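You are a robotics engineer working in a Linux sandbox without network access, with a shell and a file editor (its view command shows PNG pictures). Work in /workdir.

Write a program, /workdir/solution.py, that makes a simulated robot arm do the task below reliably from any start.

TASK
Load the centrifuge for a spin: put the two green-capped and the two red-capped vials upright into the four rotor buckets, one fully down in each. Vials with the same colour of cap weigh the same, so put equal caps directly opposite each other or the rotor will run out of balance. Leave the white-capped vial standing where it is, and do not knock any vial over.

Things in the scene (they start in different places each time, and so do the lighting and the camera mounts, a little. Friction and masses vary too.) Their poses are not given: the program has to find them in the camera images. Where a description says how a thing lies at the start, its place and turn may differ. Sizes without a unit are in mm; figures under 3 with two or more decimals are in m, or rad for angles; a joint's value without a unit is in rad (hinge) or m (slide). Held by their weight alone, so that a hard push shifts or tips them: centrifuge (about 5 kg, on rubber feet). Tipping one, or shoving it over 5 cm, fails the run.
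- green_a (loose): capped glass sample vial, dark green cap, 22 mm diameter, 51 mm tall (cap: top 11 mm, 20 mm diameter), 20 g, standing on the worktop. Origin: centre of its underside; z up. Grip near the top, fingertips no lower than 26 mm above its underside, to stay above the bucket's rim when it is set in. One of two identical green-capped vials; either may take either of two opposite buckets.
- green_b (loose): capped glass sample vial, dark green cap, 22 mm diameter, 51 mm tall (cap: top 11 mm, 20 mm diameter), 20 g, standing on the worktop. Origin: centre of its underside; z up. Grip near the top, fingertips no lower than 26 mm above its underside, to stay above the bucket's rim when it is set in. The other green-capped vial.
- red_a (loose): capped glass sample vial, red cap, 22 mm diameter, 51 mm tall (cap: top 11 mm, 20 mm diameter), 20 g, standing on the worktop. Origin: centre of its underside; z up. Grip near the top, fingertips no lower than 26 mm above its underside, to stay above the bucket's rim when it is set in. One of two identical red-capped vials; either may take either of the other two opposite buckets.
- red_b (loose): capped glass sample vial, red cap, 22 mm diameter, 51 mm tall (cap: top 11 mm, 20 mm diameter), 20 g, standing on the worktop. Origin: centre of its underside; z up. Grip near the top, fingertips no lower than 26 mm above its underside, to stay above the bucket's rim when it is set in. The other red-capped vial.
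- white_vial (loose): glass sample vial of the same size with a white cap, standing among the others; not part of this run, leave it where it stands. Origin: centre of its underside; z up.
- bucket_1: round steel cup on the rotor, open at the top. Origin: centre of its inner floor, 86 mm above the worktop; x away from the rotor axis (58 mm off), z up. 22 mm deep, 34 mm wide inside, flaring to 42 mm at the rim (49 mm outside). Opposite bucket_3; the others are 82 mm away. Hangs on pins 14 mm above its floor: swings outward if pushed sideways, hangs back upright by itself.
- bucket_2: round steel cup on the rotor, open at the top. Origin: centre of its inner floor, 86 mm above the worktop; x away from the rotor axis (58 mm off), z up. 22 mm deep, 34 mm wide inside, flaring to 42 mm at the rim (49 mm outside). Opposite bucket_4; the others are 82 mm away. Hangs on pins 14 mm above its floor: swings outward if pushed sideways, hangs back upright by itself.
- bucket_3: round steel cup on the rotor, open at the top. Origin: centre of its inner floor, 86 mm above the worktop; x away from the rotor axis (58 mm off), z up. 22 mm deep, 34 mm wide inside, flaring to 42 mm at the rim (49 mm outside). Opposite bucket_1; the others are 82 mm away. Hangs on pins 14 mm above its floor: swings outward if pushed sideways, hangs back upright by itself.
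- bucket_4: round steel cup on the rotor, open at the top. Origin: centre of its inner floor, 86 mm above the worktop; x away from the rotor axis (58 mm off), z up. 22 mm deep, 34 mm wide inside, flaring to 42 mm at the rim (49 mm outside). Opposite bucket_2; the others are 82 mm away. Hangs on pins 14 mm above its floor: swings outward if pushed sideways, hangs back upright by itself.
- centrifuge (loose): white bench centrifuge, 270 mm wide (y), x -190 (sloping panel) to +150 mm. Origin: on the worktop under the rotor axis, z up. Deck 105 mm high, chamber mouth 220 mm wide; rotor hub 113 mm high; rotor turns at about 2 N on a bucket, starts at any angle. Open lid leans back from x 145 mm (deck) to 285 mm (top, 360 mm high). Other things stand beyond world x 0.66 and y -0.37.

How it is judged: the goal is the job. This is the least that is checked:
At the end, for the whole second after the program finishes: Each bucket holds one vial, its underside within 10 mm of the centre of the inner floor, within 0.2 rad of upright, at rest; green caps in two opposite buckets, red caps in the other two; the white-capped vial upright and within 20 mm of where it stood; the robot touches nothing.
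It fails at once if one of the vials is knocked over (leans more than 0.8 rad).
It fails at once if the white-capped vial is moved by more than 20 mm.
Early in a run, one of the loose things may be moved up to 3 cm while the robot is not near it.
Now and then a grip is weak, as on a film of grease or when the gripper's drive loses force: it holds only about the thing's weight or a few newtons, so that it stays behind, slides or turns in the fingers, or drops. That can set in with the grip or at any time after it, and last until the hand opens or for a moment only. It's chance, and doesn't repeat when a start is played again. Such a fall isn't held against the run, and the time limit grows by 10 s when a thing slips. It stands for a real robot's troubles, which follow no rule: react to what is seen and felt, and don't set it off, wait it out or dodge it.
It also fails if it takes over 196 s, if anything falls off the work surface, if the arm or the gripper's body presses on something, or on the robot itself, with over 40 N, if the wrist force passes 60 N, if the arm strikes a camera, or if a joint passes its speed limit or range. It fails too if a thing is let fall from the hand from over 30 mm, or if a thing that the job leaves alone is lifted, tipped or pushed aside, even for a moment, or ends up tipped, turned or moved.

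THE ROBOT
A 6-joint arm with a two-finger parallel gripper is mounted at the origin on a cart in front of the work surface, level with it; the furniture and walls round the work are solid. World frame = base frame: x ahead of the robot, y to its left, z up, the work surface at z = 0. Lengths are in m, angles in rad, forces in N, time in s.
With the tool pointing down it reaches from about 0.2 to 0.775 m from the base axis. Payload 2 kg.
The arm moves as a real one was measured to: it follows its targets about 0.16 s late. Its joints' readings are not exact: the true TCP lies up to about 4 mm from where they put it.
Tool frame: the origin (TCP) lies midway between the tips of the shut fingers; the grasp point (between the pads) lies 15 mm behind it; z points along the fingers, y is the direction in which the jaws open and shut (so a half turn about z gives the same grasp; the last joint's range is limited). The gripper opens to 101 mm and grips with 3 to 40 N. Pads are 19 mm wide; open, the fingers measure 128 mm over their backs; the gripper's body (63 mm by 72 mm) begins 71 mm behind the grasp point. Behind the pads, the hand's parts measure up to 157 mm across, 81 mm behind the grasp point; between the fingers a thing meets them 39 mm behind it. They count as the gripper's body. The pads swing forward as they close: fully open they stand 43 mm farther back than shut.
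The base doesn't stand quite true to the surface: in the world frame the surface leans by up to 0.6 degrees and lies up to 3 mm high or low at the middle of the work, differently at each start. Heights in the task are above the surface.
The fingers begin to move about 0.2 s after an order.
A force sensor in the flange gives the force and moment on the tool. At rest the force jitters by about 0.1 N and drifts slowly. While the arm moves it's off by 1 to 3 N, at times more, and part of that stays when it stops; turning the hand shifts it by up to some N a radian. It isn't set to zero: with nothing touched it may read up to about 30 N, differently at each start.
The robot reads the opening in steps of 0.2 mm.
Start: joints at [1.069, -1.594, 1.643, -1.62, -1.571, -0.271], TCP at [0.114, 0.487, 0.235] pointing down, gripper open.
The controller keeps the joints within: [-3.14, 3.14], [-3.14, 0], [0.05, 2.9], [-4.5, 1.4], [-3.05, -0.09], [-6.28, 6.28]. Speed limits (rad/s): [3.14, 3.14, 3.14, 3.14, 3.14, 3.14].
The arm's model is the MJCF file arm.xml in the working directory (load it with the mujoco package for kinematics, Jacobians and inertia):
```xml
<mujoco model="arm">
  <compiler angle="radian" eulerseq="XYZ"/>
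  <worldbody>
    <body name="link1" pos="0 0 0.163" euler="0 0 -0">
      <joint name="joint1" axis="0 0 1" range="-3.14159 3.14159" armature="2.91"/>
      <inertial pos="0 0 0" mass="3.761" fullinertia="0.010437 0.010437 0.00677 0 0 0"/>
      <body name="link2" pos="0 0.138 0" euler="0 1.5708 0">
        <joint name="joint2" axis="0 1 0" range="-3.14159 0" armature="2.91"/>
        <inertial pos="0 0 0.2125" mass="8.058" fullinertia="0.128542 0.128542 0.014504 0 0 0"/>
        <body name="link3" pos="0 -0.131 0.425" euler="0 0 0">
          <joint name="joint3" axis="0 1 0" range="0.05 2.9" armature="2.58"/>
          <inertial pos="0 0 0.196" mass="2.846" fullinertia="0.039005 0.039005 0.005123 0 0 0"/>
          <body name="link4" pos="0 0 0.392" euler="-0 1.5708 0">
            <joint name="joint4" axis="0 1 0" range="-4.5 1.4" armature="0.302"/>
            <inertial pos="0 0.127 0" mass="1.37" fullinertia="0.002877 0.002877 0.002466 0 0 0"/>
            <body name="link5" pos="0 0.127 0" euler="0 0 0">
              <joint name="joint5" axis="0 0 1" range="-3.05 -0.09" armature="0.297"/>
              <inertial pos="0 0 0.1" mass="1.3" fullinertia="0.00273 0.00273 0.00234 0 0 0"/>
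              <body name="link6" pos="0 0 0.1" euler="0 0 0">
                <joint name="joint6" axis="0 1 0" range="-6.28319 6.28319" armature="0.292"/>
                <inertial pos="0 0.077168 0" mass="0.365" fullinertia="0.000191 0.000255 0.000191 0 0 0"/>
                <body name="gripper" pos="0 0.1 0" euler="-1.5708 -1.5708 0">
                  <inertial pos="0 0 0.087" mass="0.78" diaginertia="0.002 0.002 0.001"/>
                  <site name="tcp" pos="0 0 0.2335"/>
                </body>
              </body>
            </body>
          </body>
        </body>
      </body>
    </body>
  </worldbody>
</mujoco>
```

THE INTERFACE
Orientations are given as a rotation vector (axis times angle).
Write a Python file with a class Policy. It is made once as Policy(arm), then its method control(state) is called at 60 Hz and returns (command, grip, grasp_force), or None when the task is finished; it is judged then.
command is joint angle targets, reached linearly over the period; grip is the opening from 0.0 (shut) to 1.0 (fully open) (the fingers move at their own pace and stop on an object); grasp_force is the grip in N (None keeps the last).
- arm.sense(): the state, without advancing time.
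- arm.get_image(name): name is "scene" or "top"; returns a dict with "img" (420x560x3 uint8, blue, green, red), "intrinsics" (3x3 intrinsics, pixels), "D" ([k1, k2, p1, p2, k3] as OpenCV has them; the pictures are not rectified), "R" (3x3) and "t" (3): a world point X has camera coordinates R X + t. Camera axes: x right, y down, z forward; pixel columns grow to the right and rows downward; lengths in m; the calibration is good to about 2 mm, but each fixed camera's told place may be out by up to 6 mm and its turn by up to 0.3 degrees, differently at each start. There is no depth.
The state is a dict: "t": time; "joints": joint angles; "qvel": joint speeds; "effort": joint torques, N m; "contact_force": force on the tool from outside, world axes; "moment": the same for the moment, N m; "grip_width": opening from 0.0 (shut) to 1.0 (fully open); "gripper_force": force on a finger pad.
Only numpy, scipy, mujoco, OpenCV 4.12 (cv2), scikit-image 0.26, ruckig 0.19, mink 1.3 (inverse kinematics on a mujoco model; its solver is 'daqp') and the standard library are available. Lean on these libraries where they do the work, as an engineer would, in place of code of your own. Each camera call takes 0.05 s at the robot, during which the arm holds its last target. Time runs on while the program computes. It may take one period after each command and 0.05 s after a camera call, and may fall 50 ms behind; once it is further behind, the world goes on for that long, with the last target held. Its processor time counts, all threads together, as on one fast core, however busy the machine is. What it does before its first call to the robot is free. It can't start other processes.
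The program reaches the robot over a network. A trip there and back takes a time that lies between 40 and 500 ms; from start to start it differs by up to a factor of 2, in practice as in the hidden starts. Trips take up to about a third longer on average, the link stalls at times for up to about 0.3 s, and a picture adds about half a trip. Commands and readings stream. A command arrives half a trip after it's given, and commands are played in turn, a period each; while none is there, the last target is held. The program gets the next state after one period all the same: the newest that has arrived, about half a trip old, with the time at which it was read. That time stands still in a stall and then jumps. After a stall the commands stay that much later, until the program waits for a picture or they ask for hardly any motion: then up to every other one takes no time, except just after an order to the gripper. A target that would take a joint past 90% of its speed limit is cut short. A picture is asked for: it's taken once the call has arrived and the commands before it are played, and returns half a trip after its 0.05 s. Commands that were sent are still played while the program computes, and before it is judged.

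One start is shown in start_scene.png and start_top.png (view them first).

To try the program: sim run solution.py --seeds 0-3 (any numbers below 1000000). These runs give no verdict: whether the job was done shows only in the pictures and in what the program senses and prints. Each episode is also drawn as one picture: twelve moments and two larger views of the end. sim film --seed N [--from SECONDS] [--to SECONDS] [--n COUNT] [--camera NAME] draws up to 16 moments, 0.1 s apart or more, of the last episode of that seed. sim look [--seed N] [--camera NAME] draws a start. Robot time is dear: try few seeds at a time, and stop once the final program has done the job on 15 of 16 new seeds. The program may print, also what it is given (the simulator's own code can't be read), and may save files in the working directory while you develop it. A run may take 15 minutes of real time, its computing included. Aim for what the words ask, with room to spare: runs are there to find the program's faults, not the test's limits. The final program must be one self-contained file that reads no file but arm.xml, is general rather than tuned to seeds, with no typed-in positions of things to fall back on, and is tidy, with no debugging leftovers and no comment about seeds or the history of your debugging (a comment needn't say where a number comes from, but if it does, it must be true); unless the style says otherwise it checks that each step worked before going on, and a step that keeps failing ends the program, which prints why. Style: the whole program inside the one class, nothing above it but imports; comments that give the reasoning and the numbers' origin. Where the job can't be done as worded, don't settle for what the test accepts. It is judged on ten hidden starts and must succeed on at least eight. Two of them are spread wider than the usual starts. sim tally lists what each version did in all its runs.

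View /workdir/start_scene.png

View /workdir/start_top.png

```bash
cd /workdir; ls -la; sim --help; sim run --help; sim look --help; sim film --help; nproc; python -V
```

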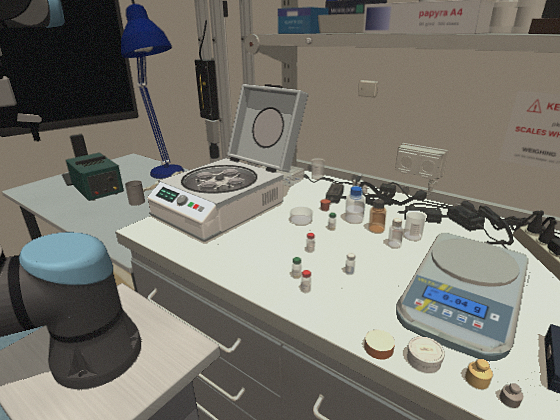

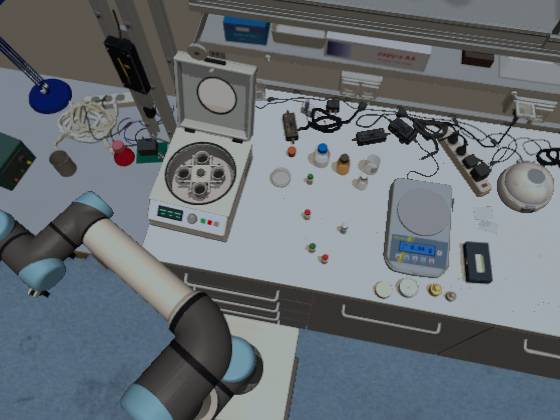

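```text
total 744
drwxr-xr-x  3 agent agent   4096 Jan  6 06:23 .
drwxr-xr-x 23 root  root    4096 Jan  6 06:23 ..
-rw-r--r--  1 agent agent   1909 Jan  1  1970 arm.xml
drwxr-xr-x  2 agent agent   4096 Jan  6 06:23 pics
-rw-r--r--  1 agent agent 427006 Jan  1  1970 start_scene.png
-rw-r--r--  1 agent agent 311696 Jan  1  1970 start_top.png
usage: sim [-h] {run,look,film,tally} ...

positional arguments:
  {run,look,film,tally}

options:
  -h, --help            show this help message and exit
usage: sim run [-h] [--seeds SEEDS] [--film] program

positional arguments:
  program

options:
  -h, --help     show this help message and exit
  --seeds SEEDS
  --film
usage: sim look [-h] [--seed SEED] [--camera CAMERA]

options:
  -h, --help       show this help message and exit
  --seed SEED
  --camera CAMERA
usage: sim film [-h] [--seed SEED] [--from START] [--to STOP] [--n N]
                [--camera CAMERA]

options:
  -h, --help       show this help message and exit
  --seed SEED
  --from START
  --to STOP
  --n N
  --camera CAMERA
4
Python 3.13.15
```

```bash
cd /workdir; mkdir -p dev data; cat > dev/grab.py <<'E'
import numpy as np, pickle, time, os
class Policy:
    def __init__(s, arm):
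        s.arm=arm
    def control(s, st):
        out={'st':st}
        for n in ('scene','top'):
            out[n]=[s.arm.get_image(n) for _ in range(3)]
        print(st, s.arm.sense()['t'])
        for n in ('scene','top'):
            print({k:v for k,v in out[n][0].items() if k!='img'})
        k=len([f for f in os.listdir('/workdir/data') if f.startswith('g')])
        pickle.dump(out,open('/workdir/data/g%03d.pkl'%k,'wb'))
        return None
E
time sim run dev/grab.py --seeds 0-0; ls -R data pics; sim look --seed 1; sim tally
```

```text
seed 0: ran (3.78 s)
  peaks (forces smoothed over 0.04 s; joint_speed as a share of its limit): {'wrist_N': 0.02, 'joint_speed': 0.0}
  printed:
    {'t': 0.0, 'joints': array([ 1.068696, -1.5939  ,  1.643412, -1.6203  , -1.5708  , -0.271308]), 'qvel': array([ 1.30577995e-03, -7.00387785e-04, -2.11384122e-03, -5.73322615e-04,
           -1.57166490e-03, -5.93649906e-05]), 'effort': array([ 1.46528343e-02, -2.19040632e+01, -2.24857084e+01, -2.38425586e+00,
           -2.44556723e-03,  2.28539143e-03]), 'contact_force': array([ 2.70653976,  4.97127031, -8.31216102]), 'moment': array([ 0.131418  , -0.16414693, -0.05479521]), 'gripper_force': 0.0, 'grip_width': 0.9997619047619049} 2.3417
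    {'intrinsics': array([[371.45152667,   0.        , 278.02772223],
           [  0.        , 371.45152667, 215.30092634],
           [  0.        ,   0.        ,   1.        ]]), 'D': array([-0.0246836,  0.       ,  0.       ,  0.       ,  0.       ]), 'R': array([[ 0.59879986, -0.80016107, -0.03436549],
           [-0.36582322, -0.23508847, -0.90050363],
           [ 0.71246901,  0.55179314, -0.43348845]]), 't': array([-0.33213045,  0.24098685,  0.66545304])}
    {'intrinsics': array([[490.82997341,   0.        , 282.05493118],
           [  0.        , 490.82997341, 208.56498315],
           [  0.        ,   0.        ,   1.        ]]), 'D': array([0.03183749, 0.        , 0.        , 0.        , 0.        ]), 'R': array([[ 0.17798166, -0.98402833, -0.00328134],
           [-0.8955077 , -0.16058683, -0.41506364],
           [ 0.40790745,  0.07681218, -0.90978646]]), 't': array([-0.1122385 ,  0.49469583,  1.44302087])}
1 run
data:
g000.pkl

pics:
picture: /workdir/pics/look_1.png
version 1, dev/grab.py: 1 runs, on seeds 0; peak wrist force 0 N, highest fall 0 mm, largest shift of a thing to be left alone 0 mm
The program as it stands hasn't run.

real	0m28.116s
user	0m0.086s
sys	0m0.015s
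```

View /workdir/pics/look_1.png

```bash
cd /workdir; cat > dev/v.py <<'E'
import pickle,cv2,numpy as np
d=pickle.load(open('data/g000.pkl','rb'))
for n in('scene','top'):
    c=d[n][0]; print(-c['R'].T@c['t'], np.std(d[n][0]['img'].astype(float)-d[n][1]['img'])/1.414)
t=d['top'][0]['img'];s=d['scene'][0]['img']
cv2.imwrite('pics/a.png',cv2.resize(t[110:290,130:390],None,fx=6,fy=6,interpolation=cv2.INTER_NEAREST))
cv2.imwrite('pics/b.png',cv2.resize(s[130:310,130:390],None,fx=6,fy=6,interpolation=cv2.INTER_NEAREST))
E
python dev/v.py; python -c "import cv2;print(cv2.imread('pics/look_1.png').shape)"
```

View /workdir/pics/a.png

View /workdir/pics/b.png

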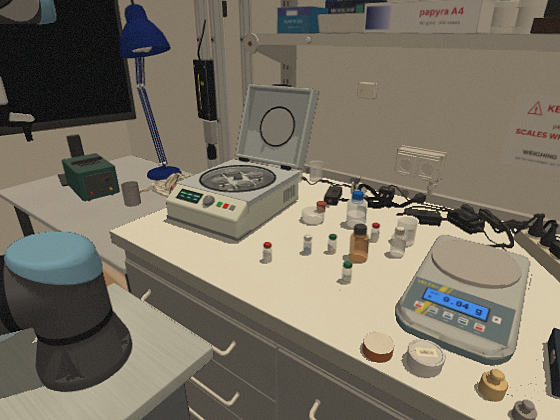

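```text
[-0.18707642 -0.57629704  0.49406191] 2.7020520915197808
[-0.12563864 -0.14184581  1.51780282] 0.612197624479764
(420, 560, 3)
```

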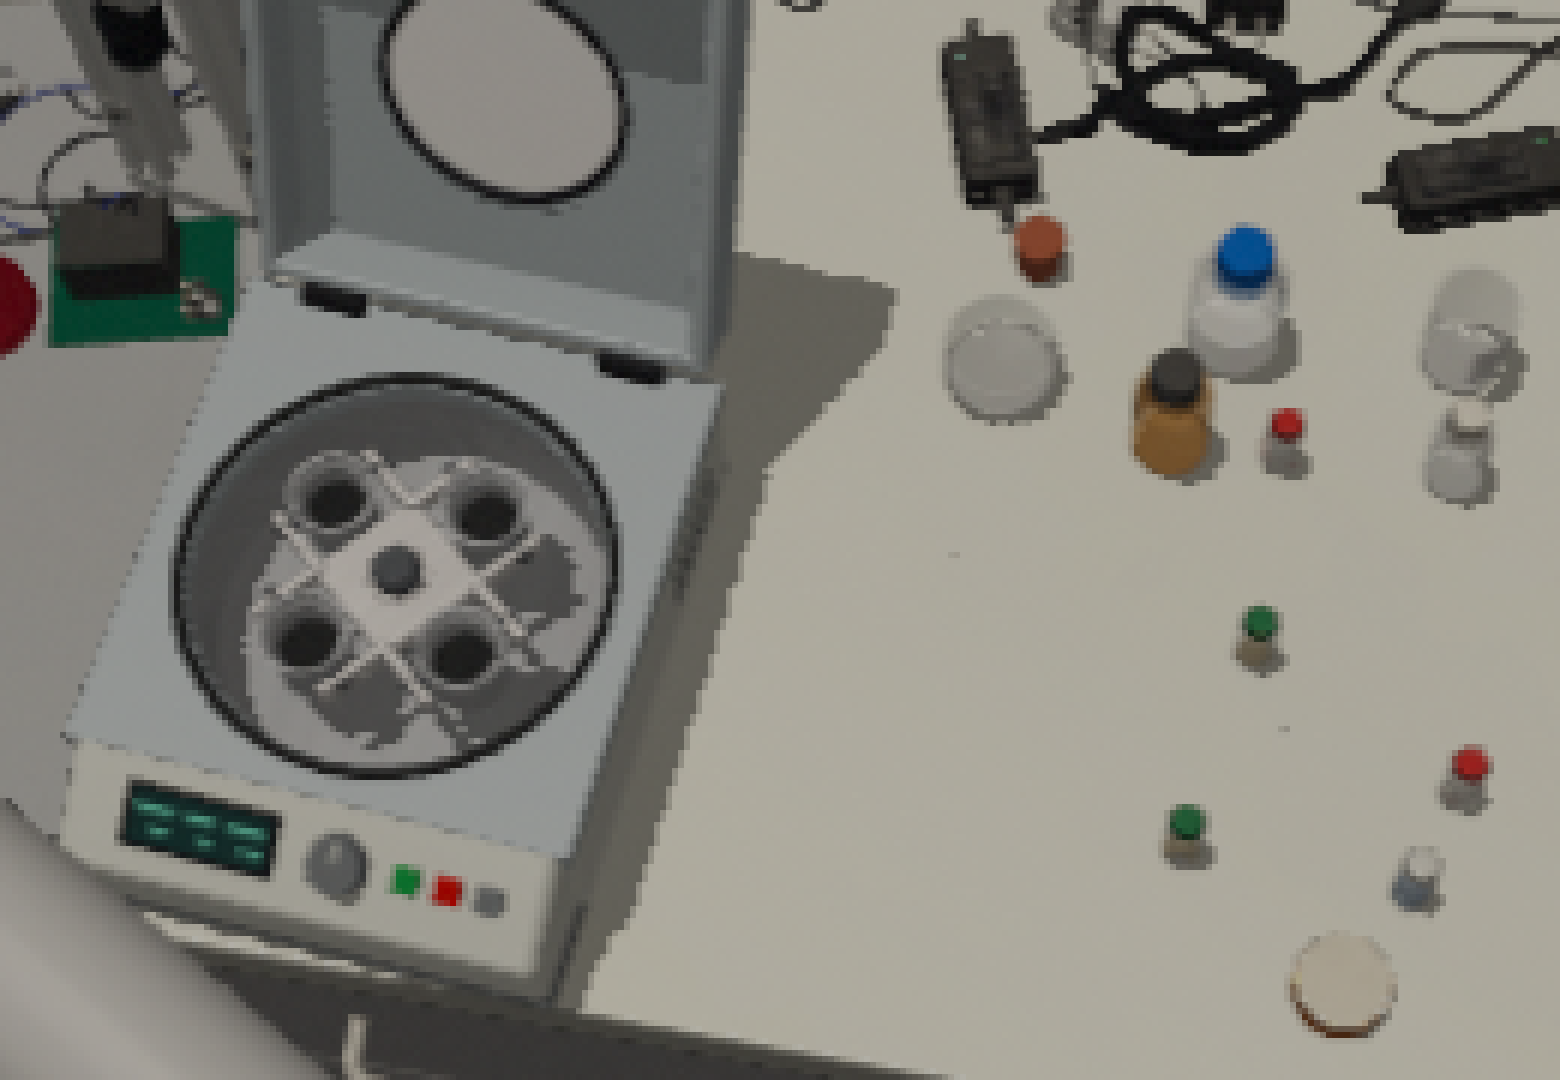

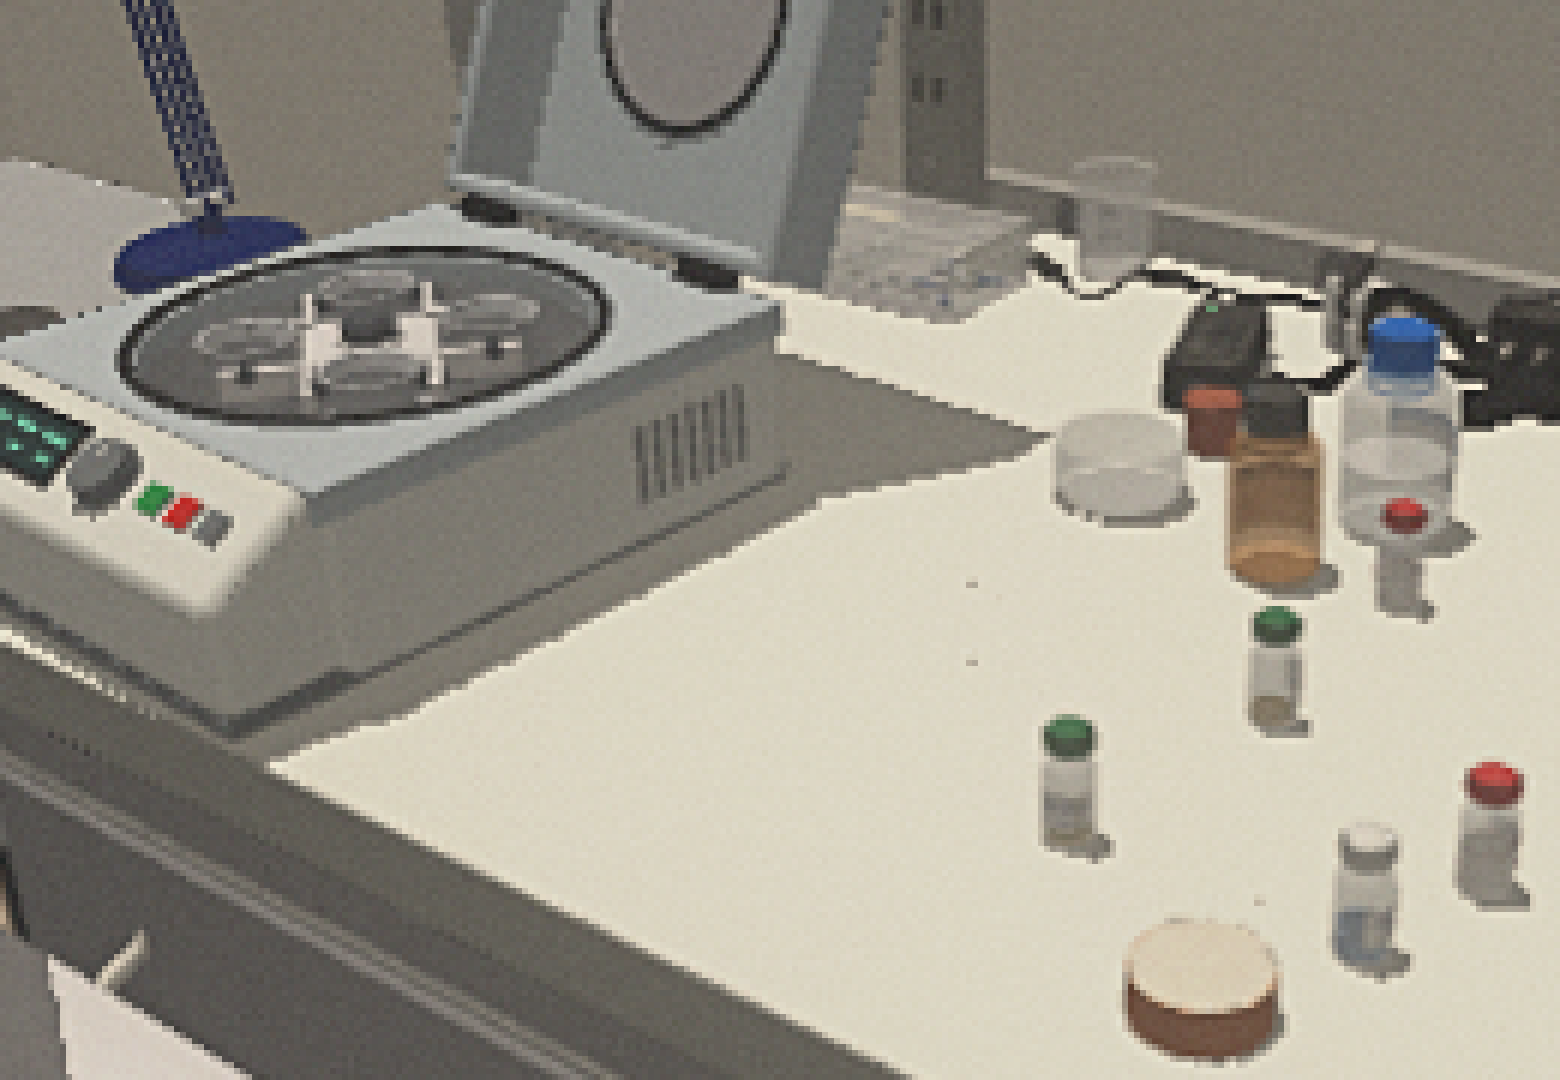

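```bash
cd /workdir; mkdir -p looks; time (for s in $(seq 1 24); do for c in top scene; do p=$(sim look --seed $s --camera $c | sed 's/picture: //'); cp $p looks/${c}_$s.png; done; done); cat > dev/m.py <<'E'
import cv2,numpy as np
for k in range(2):
  T=[cv2.resize(cv2.imread(f'looks/top_{s}.png')[90:310,120:420],None,fx=2,fy=2,interpolation=cv2.INTER_CUBIC) for s in range(1+12*k,13+12*k)]
  cv2.imwrite(f'pics/m{k}.png',np.vstack([np.hstack(T[i*3:i*3+3]) for i in range(4)]))
T=[cv2.resize(cv2.imread(f'looks/scene_{s}.png')[130:350,130:430],None,fx=2,fy=2,interpolation=cv2.INTER_CUBIC) for s in range(1,13)]
cv2.imwrite(f'pics/m2.png',np.vstack([np.hstack(T[i*3:i*3+3]) for i in range(4)]))
E
python dev/m.py
```

View /workdir/pics/m0.png

View /workdir/pics/m1.png

View /workdir/pics/m2.png

```text

real	4m41.463s
user	0m3.483s
sys	0m1.153s
```

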